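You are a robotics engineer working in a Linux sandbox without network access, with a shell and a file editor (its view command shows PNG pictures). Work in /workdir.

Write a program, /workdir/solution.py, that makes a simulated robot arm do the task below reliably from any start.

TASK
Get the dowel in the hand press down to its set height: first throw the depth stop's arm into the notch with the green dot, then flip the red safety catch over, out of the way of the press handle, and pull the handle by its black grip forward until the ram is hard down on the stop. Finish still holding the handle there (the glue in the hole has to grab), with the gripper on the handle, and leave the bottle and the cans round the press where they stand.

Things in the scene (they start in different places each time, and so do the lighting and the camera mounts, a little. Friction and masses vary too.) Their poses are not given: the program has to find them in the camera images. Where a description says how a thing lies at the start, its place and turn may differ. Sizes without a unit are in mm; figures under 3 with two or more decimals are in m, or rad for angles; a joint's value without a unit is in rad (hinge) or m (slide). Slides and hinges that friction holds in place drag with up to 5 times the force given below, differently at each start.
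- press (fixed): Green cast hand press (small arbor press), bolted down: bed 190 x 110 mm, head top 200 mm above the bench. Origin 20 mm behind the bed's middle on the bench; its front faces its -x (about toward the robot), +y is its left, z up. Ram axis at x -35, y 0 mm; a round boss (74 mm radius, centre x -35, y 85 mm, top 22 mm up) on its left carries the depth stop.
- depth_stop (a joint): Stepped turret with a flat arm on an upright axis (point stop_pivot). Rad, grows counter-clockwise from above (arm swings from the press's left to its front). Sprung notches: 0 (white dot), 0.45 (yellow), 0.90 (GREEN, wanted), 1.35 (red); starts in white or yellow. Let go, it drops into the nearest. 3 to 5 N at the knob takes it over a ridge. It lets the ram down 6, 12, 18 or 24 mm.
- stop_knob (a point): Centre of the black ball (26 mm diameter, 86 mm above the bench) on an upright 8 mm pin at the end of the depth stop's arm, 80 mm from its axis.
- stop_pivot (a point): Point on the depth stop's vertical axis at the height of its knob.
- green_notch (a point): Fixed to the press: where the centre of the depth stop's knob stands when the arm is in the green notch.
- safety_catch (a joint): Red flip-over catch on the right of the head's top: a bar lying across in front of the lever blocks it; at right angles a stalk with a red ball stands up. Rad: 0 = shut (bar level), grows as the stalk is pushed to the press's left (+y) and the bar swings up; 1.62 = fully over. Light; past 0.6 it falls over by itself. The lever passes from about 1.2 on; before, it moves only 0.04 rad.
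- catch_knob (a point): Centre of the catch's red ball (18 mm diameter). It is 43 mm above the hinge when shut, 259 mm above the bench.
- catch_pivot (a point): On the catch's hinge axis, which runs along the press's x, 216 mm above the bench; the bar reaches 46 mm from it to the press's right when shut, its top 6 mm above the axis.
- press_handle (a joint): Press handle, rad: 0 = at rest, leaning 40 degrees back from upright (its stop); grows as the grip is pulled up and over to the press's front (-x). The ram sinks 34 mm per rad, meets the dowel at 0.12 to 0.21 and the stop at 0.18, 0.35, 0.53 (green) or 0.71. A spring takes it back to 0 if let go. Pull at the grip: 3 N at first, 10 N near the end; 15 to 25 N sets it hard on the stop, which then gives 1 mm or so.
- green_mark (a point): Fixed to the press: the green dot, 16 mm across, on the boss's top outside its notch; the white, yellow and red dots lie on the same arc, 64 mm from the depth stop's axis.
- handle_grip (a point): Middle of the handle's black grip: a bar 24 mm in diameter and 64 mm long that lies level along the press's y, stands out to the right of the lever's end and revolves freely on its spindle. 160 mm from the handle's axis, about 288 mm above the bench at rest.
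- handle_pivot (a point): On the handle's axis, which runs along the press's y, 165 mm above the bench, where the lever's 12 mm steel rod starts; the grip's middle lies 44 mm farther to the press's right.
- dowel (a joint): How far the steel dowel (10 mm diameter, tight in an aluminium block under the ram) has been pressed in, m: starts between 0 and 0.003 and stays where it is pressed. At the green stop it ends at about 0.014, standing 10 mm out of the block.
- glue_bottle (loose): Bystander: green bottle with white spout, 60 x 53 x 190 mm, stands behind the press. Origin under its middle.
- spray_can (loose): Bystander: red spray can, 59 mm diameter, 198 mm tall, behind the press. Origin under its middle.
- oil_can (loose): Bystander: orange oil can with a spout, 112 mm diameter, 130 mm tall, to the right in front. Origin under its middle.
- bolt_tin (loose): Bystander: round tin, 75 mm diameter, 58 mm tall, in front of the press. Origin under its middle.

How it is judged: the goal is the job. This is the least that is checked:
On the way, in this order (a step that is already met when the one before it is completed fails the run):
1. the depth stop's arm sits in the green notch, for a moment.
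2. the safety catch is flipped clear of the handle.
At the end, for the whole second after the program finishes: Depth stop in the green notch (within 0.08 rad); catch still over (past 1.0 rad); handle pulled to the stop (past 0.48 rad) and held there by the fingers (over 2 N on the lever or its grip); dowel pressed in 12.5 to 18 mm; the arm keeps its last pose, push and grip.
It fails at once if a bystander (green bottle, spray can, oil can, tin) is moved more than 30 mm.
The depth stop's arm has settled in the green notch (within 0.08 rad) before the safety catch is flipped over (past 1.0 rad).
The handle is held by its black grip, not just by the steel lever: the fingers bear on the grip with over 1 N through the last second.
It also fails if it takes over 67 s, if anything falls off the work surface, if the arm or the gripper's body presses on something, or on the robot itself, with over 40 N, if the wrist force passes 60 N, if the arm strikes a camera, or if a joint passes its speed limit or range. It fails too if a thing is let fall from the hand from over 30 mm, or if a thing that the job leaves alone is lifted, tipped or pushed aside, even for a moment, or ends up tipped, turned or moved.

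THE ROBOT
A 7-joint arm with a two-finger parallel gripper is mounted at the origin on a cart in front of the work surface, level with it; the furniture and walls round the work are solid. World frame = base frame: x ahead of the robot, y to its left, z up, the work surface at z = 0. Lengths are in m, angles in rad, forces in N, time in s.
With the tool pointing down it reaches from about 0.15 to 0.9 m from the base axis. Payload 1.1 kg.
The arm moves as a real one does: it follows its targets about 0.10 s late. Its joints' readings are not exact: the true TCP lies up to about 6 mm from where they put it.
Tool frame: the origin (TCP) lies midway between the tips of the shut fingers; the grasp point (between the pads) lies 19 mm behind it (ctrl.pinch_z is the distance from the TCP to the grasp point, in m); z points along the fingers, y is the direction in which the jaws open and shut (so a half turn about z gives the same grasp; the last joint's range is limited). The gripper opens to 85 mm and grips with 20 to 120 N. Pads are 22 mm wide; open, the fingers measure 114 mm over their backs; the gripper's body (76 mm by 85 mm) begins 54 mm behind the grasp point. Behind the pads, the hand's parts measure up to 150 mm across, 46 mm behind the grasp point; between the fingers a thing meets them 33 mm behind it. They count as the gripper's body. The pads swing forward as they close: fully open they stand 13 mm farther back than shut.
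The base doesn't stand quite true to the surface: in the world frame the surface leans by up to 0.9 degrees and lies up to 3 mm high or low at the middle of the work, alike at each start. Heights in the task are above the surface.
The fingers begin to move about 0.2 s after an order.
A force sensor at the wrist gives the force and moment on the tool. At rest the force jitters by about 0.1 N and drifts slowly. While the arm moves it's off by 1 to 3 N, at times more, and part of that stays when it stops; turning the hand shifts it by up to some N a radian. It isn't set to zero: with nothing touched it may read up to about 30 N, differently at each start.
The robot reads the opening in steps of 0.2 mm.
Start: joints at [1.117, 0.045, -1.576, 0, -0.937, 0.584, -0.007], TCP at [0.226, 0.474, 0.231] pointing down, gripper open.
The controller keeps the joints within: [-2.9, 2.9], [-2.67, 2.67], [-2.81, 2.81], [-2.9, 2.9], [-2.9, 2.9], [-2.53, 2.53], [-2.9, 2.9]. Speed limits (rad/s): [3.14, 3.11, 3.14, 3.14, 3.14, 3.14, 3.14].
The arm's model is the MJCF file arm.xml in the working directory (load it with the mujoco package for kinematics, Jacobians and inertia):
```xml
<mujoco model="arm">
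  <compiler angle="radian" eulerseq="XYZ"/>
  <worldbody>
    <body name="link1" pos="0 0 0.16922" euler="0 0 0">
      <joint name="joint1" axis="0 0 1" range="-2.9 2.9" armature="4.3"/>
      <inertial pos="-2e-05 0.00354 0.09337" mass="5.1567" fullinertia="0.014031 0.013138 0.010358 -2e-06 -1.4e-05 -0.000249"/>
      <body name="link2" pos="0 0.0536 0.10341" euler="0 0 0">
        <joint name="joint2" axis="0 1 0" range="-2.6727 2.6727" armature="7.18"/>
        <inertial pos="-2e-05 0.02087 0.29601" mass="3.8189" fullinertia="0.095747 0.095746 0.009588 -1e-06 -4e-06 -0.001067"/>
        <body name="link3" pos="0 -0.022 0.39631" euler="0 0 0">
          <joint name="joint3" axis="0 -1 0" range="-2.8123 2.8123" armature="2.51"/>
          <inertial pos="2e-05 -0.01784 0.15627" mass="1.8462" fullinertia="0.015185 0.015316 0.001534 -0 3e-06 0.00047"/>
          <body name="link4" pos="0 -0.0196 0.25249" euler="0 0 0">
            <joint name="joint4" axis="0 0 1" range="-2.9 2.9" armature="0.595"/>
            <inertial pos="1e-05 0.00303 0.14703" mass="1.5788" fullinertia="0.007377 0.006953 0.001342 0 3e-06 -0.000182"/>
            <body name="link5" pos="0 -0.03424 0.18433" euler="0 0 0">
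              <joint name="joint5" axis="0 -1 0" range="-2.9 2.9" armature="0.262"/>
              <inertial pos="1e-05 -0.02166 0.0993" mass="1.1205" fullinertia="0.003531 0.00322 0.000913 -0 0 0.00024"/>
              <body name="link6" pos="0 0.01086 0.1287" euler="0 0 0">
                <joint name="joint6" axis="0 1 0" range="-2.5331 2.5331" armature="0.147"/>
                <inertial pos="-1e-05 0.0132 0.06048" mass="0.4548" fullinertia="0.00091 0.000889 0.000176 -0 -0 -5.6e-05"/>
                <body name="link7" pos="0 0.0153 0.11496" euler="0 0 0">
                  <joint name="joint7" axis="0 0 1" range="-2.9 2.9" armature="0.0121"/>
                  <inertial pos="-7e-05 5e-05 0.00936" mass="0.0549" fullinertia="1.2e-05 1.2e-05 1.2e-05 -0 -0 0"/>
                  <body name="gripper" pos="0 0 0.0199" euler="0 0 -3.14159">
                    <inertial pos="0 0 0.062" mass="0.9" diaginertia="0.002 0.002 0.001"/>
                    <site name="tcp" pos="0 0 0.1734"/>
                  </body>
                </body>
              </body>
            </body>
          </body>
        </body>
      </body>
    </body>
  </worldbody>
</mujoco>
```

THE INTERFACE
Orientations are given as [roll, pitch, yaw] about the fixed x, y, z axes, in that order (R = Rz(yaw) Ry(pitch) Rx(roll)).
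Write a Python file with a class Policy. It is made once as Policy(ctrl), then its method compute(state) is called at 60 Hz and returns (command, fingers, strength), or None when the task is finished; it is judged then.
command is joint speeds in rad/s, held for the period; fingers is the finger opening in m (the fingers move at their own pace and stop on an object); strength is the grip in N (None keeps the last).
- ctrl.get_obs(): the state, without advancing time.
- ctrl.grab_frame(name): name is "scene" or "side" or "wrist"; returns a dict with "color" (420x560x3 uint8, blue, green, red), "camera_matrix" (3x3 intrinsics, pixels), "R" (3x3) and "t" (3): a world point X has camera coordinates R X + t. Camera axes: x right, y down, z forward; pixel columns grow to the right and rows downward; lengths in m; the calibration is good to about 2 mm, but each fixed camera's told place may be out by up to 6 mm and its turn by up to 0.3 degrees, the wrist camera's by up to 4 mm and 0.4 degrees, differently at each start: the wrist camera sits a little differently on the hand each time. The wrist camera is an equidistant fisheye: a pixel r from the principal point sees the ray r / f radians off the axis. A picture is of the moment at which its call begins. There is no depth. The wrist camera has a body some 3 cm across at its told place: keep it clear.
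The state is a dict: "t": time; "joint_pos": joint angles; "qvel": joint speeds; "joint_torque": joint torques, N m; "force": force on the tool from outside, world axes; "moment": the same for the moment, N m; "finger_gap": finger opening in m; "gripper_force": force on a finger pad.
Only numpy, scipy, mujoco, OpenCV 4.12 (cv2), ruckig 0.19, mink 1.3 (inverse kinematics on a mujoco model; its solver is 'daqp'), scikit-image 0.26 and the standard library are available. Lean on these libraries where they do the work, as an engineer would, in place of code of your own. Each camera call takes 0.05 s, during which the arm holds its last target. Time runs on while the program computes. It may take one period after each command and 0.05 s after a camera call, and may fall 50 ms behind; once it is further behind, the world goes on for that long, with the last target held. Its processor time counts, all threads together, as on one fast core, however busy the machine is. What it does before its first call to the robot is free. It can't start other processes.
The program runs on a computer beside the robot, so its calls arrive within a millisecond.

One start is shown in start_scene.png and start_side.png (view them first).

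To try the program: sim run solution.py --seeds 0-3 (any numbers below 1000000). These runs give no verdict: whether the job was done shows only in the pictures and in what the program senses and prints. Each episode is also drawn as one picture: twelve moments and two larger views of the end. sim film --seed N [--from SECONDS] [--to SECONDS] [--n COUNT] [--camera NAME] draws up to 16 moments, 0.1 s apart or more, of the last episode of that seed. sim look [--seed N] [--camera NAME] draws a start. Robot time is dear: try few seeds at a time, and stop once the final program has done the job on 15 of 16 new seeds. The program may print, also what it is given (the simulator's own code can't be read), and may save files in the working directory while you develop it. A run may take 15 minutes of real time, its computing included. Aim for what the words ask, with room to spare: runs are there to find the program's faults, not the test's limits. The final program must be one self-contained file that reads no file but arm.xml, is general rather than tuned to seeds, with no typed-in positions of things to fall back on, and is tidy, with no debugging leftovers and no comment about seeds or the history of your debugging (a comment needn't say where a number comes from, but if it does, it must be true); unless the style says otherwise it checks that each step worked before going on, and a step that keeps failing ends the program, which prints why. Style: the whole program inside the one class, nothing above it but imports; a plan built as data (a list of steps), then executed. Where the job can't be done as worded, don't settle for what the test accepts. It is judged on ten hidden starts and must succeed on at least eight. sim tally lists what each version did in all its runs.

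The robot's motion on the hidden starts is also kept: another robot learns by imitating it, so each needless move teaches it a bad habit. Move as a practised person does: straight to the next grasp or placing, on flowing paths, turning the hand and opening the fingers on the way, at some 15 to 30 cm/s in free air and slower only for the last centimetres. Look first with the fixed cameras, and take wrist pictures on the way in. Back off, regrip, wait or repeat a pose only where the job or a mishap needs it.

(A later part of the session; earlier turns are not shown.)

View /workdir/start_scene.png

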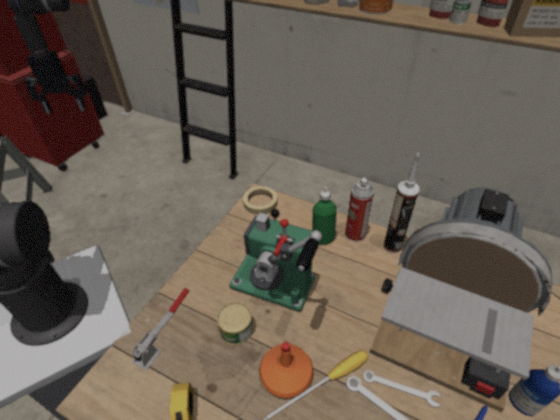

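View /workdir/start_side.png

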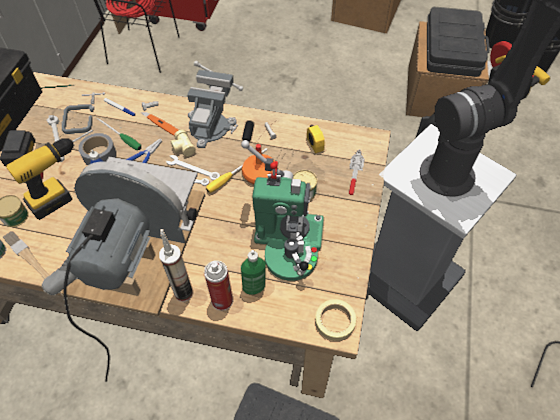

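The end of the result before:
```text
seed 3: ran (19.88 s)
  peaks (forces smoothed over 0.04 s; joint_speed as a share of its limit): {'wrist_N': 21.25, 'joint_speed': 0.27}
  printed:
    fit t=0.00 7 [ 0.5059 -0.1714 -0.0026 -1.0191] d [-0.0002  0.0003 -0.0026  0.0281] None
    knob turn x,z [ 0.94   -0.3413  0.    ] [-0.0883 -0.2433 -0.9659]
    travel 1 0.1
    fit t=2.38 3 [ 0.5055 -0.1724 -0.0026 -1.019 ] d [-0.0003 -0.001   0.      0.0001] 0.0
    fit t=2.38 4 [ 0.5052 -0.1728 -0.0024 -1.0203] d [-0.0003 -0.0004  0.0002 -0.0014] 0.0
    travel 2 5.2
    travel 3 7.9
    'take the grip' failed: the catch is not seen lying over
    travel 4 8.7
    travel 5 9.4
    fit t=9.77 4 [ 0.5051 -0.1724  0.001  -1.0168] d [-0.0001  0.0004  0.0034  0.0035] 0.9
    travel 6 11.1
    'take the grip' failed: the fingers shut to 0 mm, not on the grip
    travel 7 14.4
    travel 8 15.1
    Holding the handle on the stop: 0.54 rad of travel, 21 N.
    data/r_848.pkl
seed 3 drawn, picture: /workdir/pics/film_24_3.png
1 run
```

```bash
cd /workdir; sed -n 1,235p solution.py; awk 'length>101' solution.py; sim run solution.py --seeds 100-107
```

```text
import cv2
import mink
import mujoco
import numpy as np
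from scipy.interpolate import BSpline
from scipy.ndimage import gaussian_filter1d
from scipy.optimize import least_squares
from scipy.spatial.transform import Rotation, Slerp


class Policy:
    """Sets a hand press's depth stop, flips its catch and pulls its handle to the stop."""

    class Failure(Exception):
        """A step did not work; `redo` names an earlier step that has to be done again."""

        def __init__(self, reason, redo=None):
            super().__init__(reason)
            self.redo = redo

    DT = 1 / 60
    X, Y, Z = np.eye(3)

    # The press, in its own frame.
    STOP_PIVOT = np.array([-0.035, 0.085, 0.0])
    STOP_ZERO = 0.53  # from the press's +y to the stop's arm in the white notch
    WHITE, YELLOW, GREEN, RED = 0.0, 0.45, 0.90, 1.35
    DOTS = ("yellow", "green", "red")
    CATCH_PIVOT = np.array([0.026, -0.025, 0.216])
    CATCH_STALK, CATCH_OVER = 0.043, 1.62
    HANDLE_PIVOT = np.array([0.0, -0.101, 0.165])  # on the axis, abreast of the grip's middle
    HANDLE_ARM, HANDLE_LEAN, HANDLE_STOP = 0.160, np.radians(40), 0.53
    HEAD_BOX = np.array([[-0.060, -0.032, 0.0], [0.065, 0.032, 0.225]])

    # Bystanders: colour, height of the white cap, and cylinders as (radius, height).
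    UPRIGHTS = [("green paint", 0.163, [(0.030, 0.140), (0.013, 0.190)]),
                ("red paint", 0.175, [(0.030, 0.198)])]

    # Fingers, body, wrist and camera as spheres (x, y, z, radius) about the grasp point.
    HAND = np.array([[0, s * y, z, r] for s in (-1, 1) for y, z, r in (
        (0.030, 0.005, 0.013), (0.040, -0.025, 0.018), (0.052, -0.046, 0.020))]
        + [[0, 0, z, 0.048] for z in (-0.09, -0.14, -0.19)] + [[0.083, 0.014, -0.124, 0.025]])
    LEAN = np.radians(15)  # of the hand toward the press's front, at the catch and the handle

    KNOB_OPENING, GRIP_OPENING = 0.048, 0.056
    REACH = 0.9
    GOOD_MATCH = 0.4
    FAST, SLOW, ACCELERATION, TURN_RATE, JOINT_RATE = 0.28, 0.07, 0.8, 0.9, 2.2
    BUMP_FORCE, SET_FORCE, MOST_FORCE = 25.0, 21.0, 40.0
    TRIES = 3

    def __init__(self, ctrl):
        self.ctrl = ctrl
        model = mujoco.MjModel.from_xml_path("arm.xml")
        self.arm = mink.Configuration(model)  # the commanded joint angles
        self.sensed = mink.Configuration(model)
        self.tool_task = mink.FrameTask("tcp", "site", position_cost=1.0, orientation_cost=0.3)
        self.posture_task = mink.PostureTask(model, cost=0.003, gain=0.01)
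        self.limits = [mink.ConfigurationLimit(model, min_distance_from_limits=0.05),
                       mink.VelocityLimit(model, {model.joint(i).name: self.JOINT_RATE
                                                  for i in range(model.njnt)})]
        self.state = ctrl.get_obs()
        self.arm.update(np.array(self.state["joint_pos"]))
        self.posture_task.set_target_from_configuration(self.arm)
        self.point, self.turn = self.sensed_pose()  # the commanded pose of the grasp point
        self.fingers, self.strength = 0.085, 20.0
        self.force = np.array(self.state["force"], float)
        self.free_force = self.force.copy()
        self.pose = self.notch = None
        self.cylinders = []

        # Name, action, and the step to go back to if it fails.
        plan = [
            ("find the press", self.find_press, "find the press"),
            ("take the knob", self.take_knob, "take the knob"),
            ("throw the stop", self.throw_stop, "take the knob"),
            ("flip the catch", self.flip_catch, "flip the catch"),
            ("take the grip", self.take_grip, "take the grip"),
            ("pull the handle", self.pull_handle, "take the grip"),
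        ]
        self.commands = self.execute(plan)

    def compute(self, state):
        self.state = state
        self.force += 0.5 * (np.asarray(state["force"]) - self.force)
        speeds = next(self.commands, None)
        return None if speeds is None else (speeds, self.fingers, self.strength)

    def execute(self, plan):
        """Runs the plan, yielding joint speeds; after a failure it backs off and tries again."""
        names = [step[0] for step in plan]
        failures = dict.fromkeys(names, 0)
        index = 0
        while index < len(plan):
            name, action, resume = plan[index]
            try:
                yield from action()
                index += 1
            except self.Failure as failure:
                failures[name] += 1
                print(f"'{name}' failed: {failure}")
                if self.pose is not None:
                    yield from self.back_off()
                if failures[name] == self.TRIES:
                    print(f"Giving up: '{name}' failed {self.TRIES} times.")
                    return
                index = names.index(failure.redo or resume)

    # ------------------------------------------------------------------ steps

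    def find_press(self):
        views = [self.picture("scene"), self.picture("side")]
        self.pose = self.rough_pose(views)
        if self.pose is None:
            raise self.Failure("the catch's red ball is not in sight")
        agreeing = self.fit_pose(views, ("ball", "grip", *self.DOTS), height=0.015)
        self.notch = self.read_notch(views, (self.WHITE, self.YELLOW))
        if self.notch is None or agreeing < 4:
            self.pose = None
            raise self.Failure("too few parts of the press are in sight")
        for colour, cap_height, cylinders in self.UPRIGHTS:
            place = self.find_upright(views, colour, cap_height)
            if place is not None:
                self.cylinders += [(place, *size) for size in cylinders]
        self.pose[2] = np.clip(self.pose[2], -0.003, 0.003)  # any more is the cameras' error
        yield self.servo(self.point, self.turn)

    def take_knob(self):
        def look():
            view = self.picture("wrist")
            self.fit_pose([view], self.DOTS, search=0.022)
            notch = self.read_notch([view])
            self.notch = self.notch if notch is None else notch
            self.fit_pose([view], ("knob", *self.DOTS))
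            return self.world(self.on_stop(self.notch))

        turn = self.knob_turn()
        knob, back = self.world(self.on_stop(self.notch)), -turn.apply(self.Z)
        height = min(0.19, np.linalg.norm(knob - self.point))
        self.fingers, self.strength = self.KNOB_OPENING, 20.0
        yield from self.travel([knob + height * back, knob + 0.4 * height * back, knob], turn,
                               cues=[(0.12, look), (0.005, self.start_closing)], settled=0.08)
        yield from self.close_on("knob", 0.026)

    def throw_stop(self):
        start, turn = self.point - self.world(self.on_stop(self.notch)), self.turn
        swing = self.GREEN - self.notch
        lean = np.arccos(-turn.apply(self.Z)[2].clip(-1, 1))  # a leaning wrist has farther to go
        for share in self.ease((0.5 + abs(swing)) * (1 + 1.8 * max(lean - self.LEAN, 0))):
            if share > 0.97:
                self.fingers = self.KNOB_OPENING
            angle = self.notch + share * swing
            knob = self.world(self.on_stop(angle))
            outward = self.unit(knob - self.world(self.on_stop(angle, radius=0)))
            start = start + self.give(outward) + self.give(self.Z)
            yield self.servo(knob + start, Rotation.from_rotvec(share * swing * self.Z) * turn)
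            if np.linalg.norm(self.load()) > self.MOST_FORCE:
                raise self.Failure("the stop's arm is jammed")
        yield from self.release(self.KNOB_OPENING)

    def flip_catch(self):
        def look():
            view = self.picture("wrist")
            notch = self.read_notch([view])
            if notch is None:
                notch = self.read_notch([self.picture("side"), self.picture("scene")])
            if notch != self.GREEN:
                self.notch = self.GREEN if notch is None else notch
                raise self.Failure("the stop is not seen in the green notch", redo="take the knob")
            self.notch = notch
            self.fit_pose([view], ("ball", "knob", *self.DOTS))
            return tips(0, 0.024, 0.028)

        def tips(*offset):
            """The grasp point that puts the finger tips at an offset from the catch's hinge."""
            return self.world(self.CATCH_PIVOT + offset) - turn.apply(self.ctrl.pinch_z * self.Z)

        def shut():
            self.fingers = 0.006

        turn = self.work_turn()
        stroke = [tips(0, -0.042, 0.028), tips(0, -0.024, 0.028), tips(0, -0.005, 0.028),
                  tips(0, 0.024, 0.028)]
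        if self.point[2] < self.CATCH_PIVOT[2]:  # up from the stop, and round the ram
            way = [np.r_[self.point[:2], z] for z in (self.point[2] + 0.05, stroke[0][2] + 0.03)]
            way.append(tips(-0.05, -0.045, 0.045))
            cues = [(-0.06, shut), (0.145, look)]
        else:
            way = [tips(-0.01, -0.045, 0.09)]
            cues = [(np.inf, shut), (0.145, look)]
        yield from self.travel(way + stroke, turn, cues=cues, settled=0.07, slow=0.05)

    def take_grip(self):
        def check_catch():
            self.fingers, self.strength = self.GRIP_OPENING, 60.0
            for camera in ("wrist", "scene", "side"):
                view = self.picture(camera)
                if self.spot(view, self.landmark("ball", self.CATCH_OVER), 0.01)[0] > self.GOOD_MATCH:
                    return
            raise self.Failure("the catch is not seen lying over", redo="flip the catch")

        turn = self.work_turn()
        grip, back = self.world(self.on_handle(0)), -turn.apply(self.Z)
        lift = np.r_[self.point[:2], grip[2] + 0.065]
        yield from self.travel([lift, grip + 0.08 * back, grip + 0.04 * back, grip], turn,
                               cues=[(-0.012, check_catch), (0.005, self.start_closing)])
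        yield from self.close_on("grip", 0.024)

    def pull_handle(self):
        """Follows the handle's arc, slowing as the pull grows, until it bears on the stop."""
        start = self.point - self.world(self.on_handle(0))
        rest = self.sensed_pose()[0]
        angle = speed = steady = 0.0
        deadline = self.state["t"] + 8
        fault = None
        while steady < 0.25 and fault is None:
            grip = self.world(self.on_handle(angle))
            outward = self.unit(grip - self.world(self.HANDLE_PIVOT))
            pull = -self.load() @ self.unit(self.world(self.on_handle(angle + 0.001)) - grip)
            # The arm lags and flexes, so the handle is behind the commanded angle.
            chord = np.linalg.norm(self.sensed_pose()[0] - rest)
            reached = 2 * np.arcsin(chord / (2 * self.HANDLE_ARM))
            top = np.interp(self.HANDLE_STOP - reached, [0.03, 0.22], [0.016, 0.10])
            wanted = top * np.clip((self.SET_FORCE - pull) / 10, -1, 1)
            speed = min(wanted, speed + 0.3 * self.DT)
            angle += speed / self.HANDLE_ARM * self.DT
            start = start + self.give(outward) + self.give(self.turn.apply(self.X))
            yield self.servo(self.world(self.on_handle(angle)) + start, self.turn)
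            steady = steady + self.DT if abs(pull - self.SET_FORCE) < 2 else 0.0
            if self.state["finger_gap"] < 0.018:
                fault = "the grip slipped out of the fingers"
            elif np.linalg.norm(self.load()) > self.MOST_FORCE:
                fault = "the handle is jammed"
            elif reached > self.HANDLE_STOP + 0.08 or self.state["t"] > deadline:
                fault = "the ram did not settle on the stop"
                if self.spot(view, self.landmark("ball", self.CATCH_OVER), 0.01)[0] > self.GOOD_MATCH:
        changes = Rotation.from_euler("xyz", [(a, b, c) for a in tilts for b in tilts for c in spins])
            distance = np.minimum(distance, np.hypot(beside.clip(0), (points[..., 2] - height).clip(0)))
seed 100: ran (12.87 s)
  peaks (forces smoothed over 0.04 s; joint_speed as a share of its limit): {'wrist_N': 21.48, 'joint_speed': 0.2}
  printed:
    Holding the handle on the stop: 0.54 rad of travel, 20 N.
seed 101: ran (14.33 s)
  peaks (forces smoothed over 0.04 s; joint_speed as a share of its limit): {'wrist_N': 20.81, 'joint_speed': 0.4}
  printed:
    Holding the handle on the stop: 0.54 rad of travel, 20 N.
seed 102: ran (12.88 s)
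  peaks (forces smoothed over 0.04 s; joint_speed as a share of its limit): {'wrist_N': 21.15, 'joint_speed': 0.26}
  printed:
    Holding the handle on the stop: 0.54 rad of travel, 20 N.
seed 103: ran (13.58 s)
  peaks (forces smoothed over 0.04 s; joint_speed as a share of its limit): {'wrist_N': 20.69, 'joint_speed': 0.36}
  printed:
    Holding the handle on the stop: 0.54 rad of travel, 20 N.
seed 104: ran (12.85 s)
  peaks (forces smoothed over 0.04 s; joint_speed as a share of its limit): {'wrist_N': 21.07, 'joint_speed': 0.24}
  printed:
    Holding the handle on the stop: 0.54 rad of travel, 20 N.
seed 105: ran (13.4 s)
  peaks (forces smoothed over 0.04 s; joint_speed as a share of its limit): {'wrist_N': 20.91, 'joint_speed': 0.31}
  printed:
    Holding the handle on the stop: 0.54 rad of travel, 20 N.
seed 106: ran (12.7 s)
  peaks (forces smoothed over 0.04 s; joint_speed as a share of its limit): {'wrist_N': 20.56, 'joint_speed': 0.24}
  printed:
    Holding the handle on the stop: 0.54 rad of travel, 20 N.
seed 107: ran (12.68 s)
  peaks (forces smoothed over 0.04 s; joint_speed as a share of its limit): {'wrist_N': 21.03, 'joint_speed': 0.3}
  printed:
    Holding the handle on the stop: 0.54 rad of travel, 20 N.
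seed 100 drawn, picture: /workdir/pics/film_32_100.png
seed 101 drawn, picture: /workdir/pics/film_32_101.png
seed 102 drawn, picture: /workdir/pics/film_32_102.png
seed 103 drawn, picture: /workdir/pics/film_32_103.png
seed 104 drawn, picture: /workdir/pics/film_32_104.png
seed 105 drawn, picture: /workdir/pics/film_32_105.png
seed 106 drawn, picture: /workdir/pics/film_32_106.png
seed 107 drawn, picture: /workdir/pics/film_32_107.png
8 run
```

```bash
cd /workdir; sim run solution.py --seeds 108-115 | grep -v -e drawn -e printed; python - <<'E'
import cv2,glob
F=[cv2.imread(glob.glob(f'pics/film_*_{k}.png')[0]) for k in range(100,116)]
g=lambda T:cv2.vconcat([cv2.hconcat(T[i:i+4]) for i in range(0,16,4)])
cv2.imwrite('pics/ends.png',g([cv2.resize(f[675:1050,:500],(440,330)) for f in F]))
c=lambda a:cv2.resize(a[80:220,100:220],None,fx=2,fy=2,interpolation=cv2.INTER_CUBIC)
cv2.imwrite('pics/by.png',g([cv2.hconcat([c(f[:225,:300]),c(cv2.convertScaleAbs(cv2.absdiff(f[:225,:300],f[450:675,900:]),alpha=4))]) for f in F]))
E
sim tally
```

View /workdir/pics/ends.png

View /workdir/pics/by.png

```text
seed 108: ran (13.12 s)
  peaks (forces smoothed over 0.04 s; joint_speed as a share of its limit): {'wrist_N': 20.88, 'joint_speed': 0.25}
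    Holding the handle on the stop: 0.54 rad of travel, 20 N.
seed 109: ran (12.97 s)
  peaks (forces smoothed over 0.04 s; joint_speed as a share of its limit): {'wrist_N': 29.26, 'joint_speed': 0.24}
    Holding the handle on the stop: 0.54 rad of travel, 20 N.
seed 110: ran (13.18 s)
  peaks (forces smoothed over 0.04 s; joint_speed as a share of its limit): {'wrist_N': 20.42, 'joint_speed': 0.29}
    Holding the handle on the stop: 0.54 rad of travel, 20 N.
seed 111: ran (13.5 s)
  peaks (forces smoothed over 0.04 s; joint_speed as a share of its limit): {'wrist_N': 20.35, 'joint_speed': 0.33}
    Holding the handle on the stop: 0.54 rad of travel, 20 N.
seed 112: ran (13.78 s)
  peaks (forces smoothed over 0.04 s; joint_speed as a share of its limit): {'wrist_N': 20.84, 'joint_speed': 0.23}
    Holding the handle on the stop: 0.54 rad of travel, 20 N.
seed 113: ran (13.35 s)
  peaks (forces smoothed over 0.04 s; joint_speed as a share of its limit): {'wrist_N': 20.67, 'joint_speed': 0.25}
    Holding the handle on the stop: 0.54 rad of travel, 20 N.
seed 114: ran (12.62 s)
  peaks (forces smoothed over 0.04 s; joint_speed as a share of its limit): {'wrist_N': 21.03, 'joint_speed': 0.22}
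    Holding the handle on the stop: 0.54 rad of travel, 20 N.
seed 115: ran (13.4 s)
  peaks (forces smoothed over 0.04 s; joint_speed as a share of its limit): {'wrist_N': 21.09, 'joint_speed': 0.37}
    Holding the handle on the stop: 0.54 rad of travel, 20 N.
8 run
version 1, probe.py: 12 runs, on seeds 0-11; peak wrist force 0 N, highest fall 0 mm, largest shift of a thing to be left alone 1 mm
version 2, dbg.py: 2 runs, on seeds 0-1; peak wrist force 30 N, highest fall 0 mm, largest shift of a thing to be left alone 0 mm
version 3, dbg.py: 4 runs, on seeds 2-5; peak wrist force 23 N, highest fall 0 mm, largest shift of a thing to be left alone 1 mm
version 4, dbg.py: 4 runs, on seeds 2,7,10-11; peak wrist force 22 N, highest fall 0 mm, largest shift of a thing to be left alone 1 mm
version 5, inj.py: 1 runs, on seeds 3; peak wrist force 13 N, highest fall 0 mm, largest shift of a thing to be left alone 0 mm
version 6, inj.py: 1 runs, on seeds 3; peak wrist force 21 N, highest fall 0 mm, largest shift of a thing to be left alone 0 mm
version 7, solution.py as it stands: 16 runs, on seeds 100-115; peak wrist force 29 N, highest fall 0 mm, largest shift of a thing to be left alone 1 mm
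```

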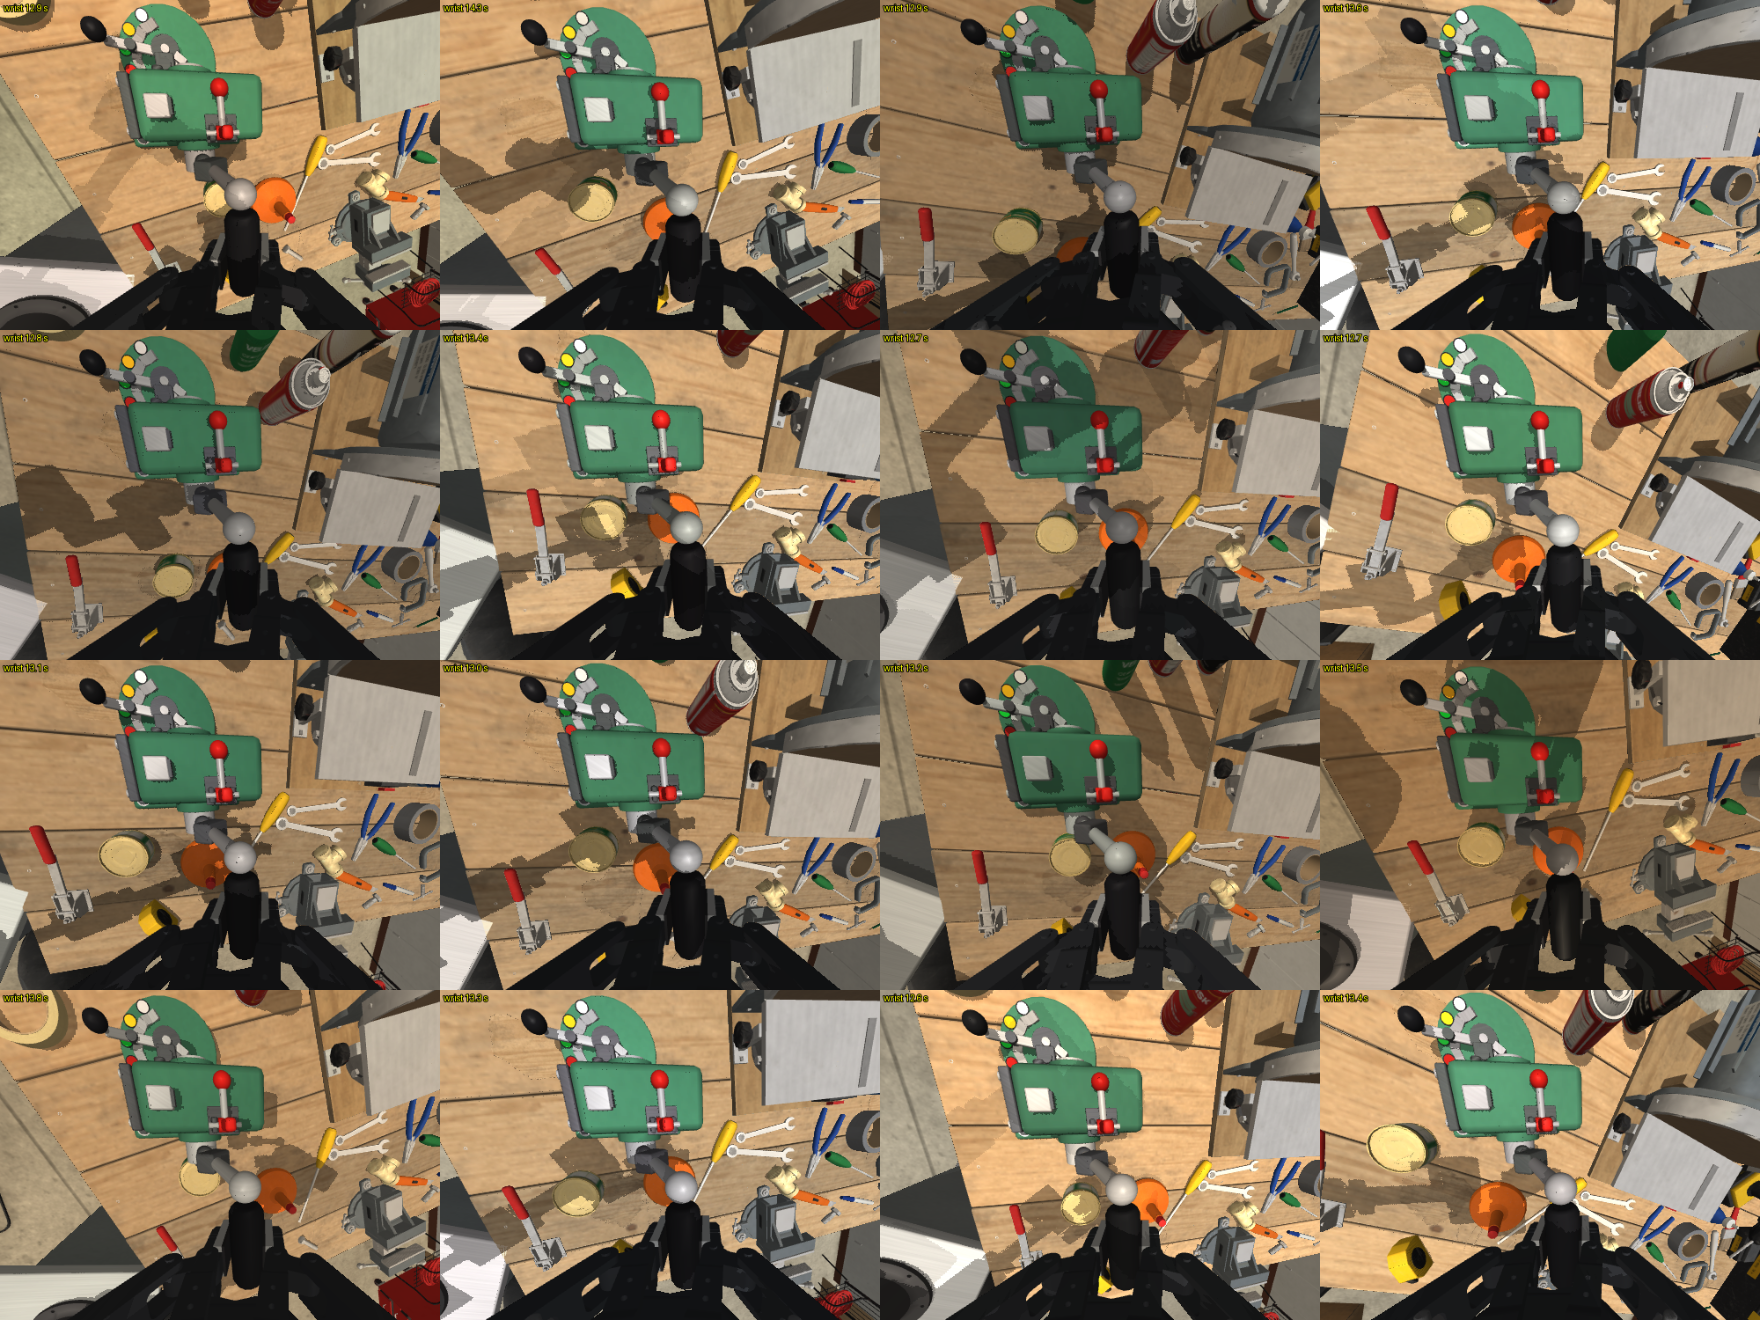

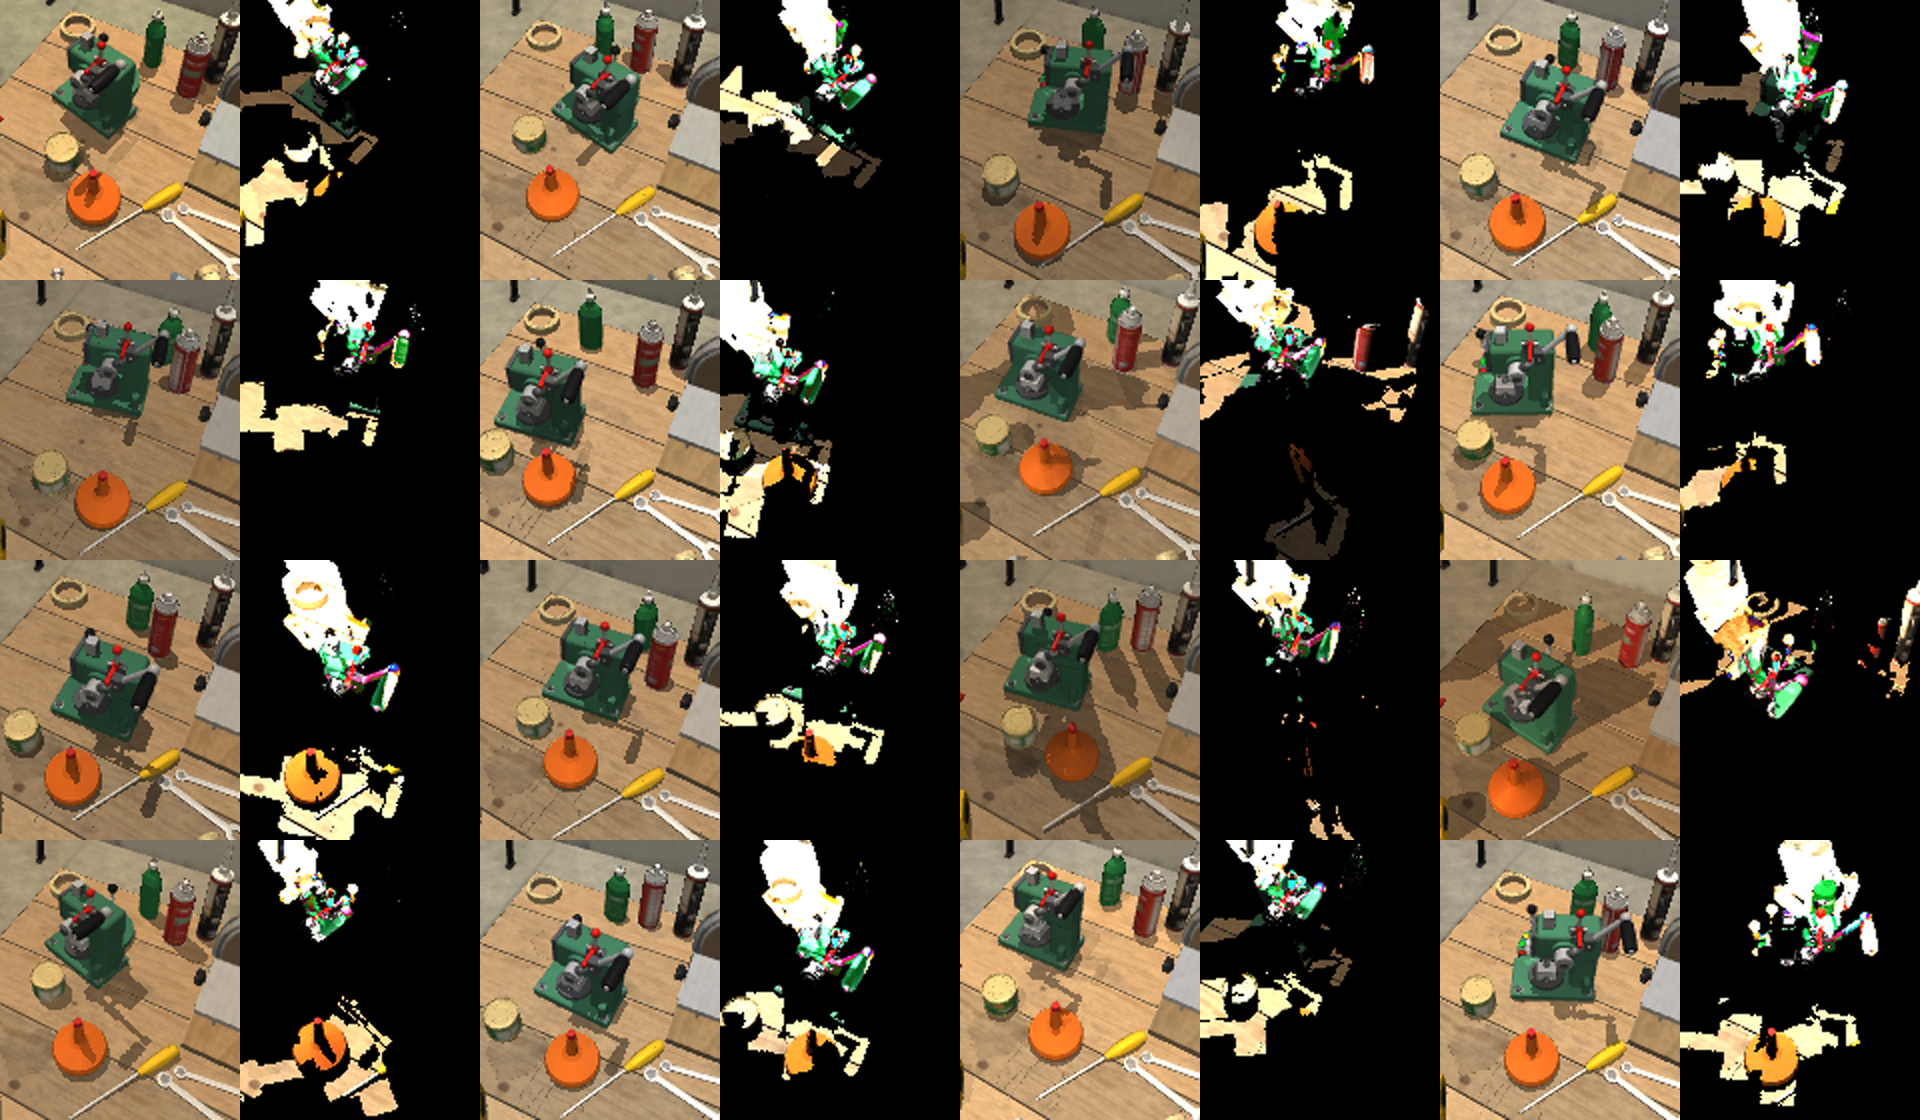

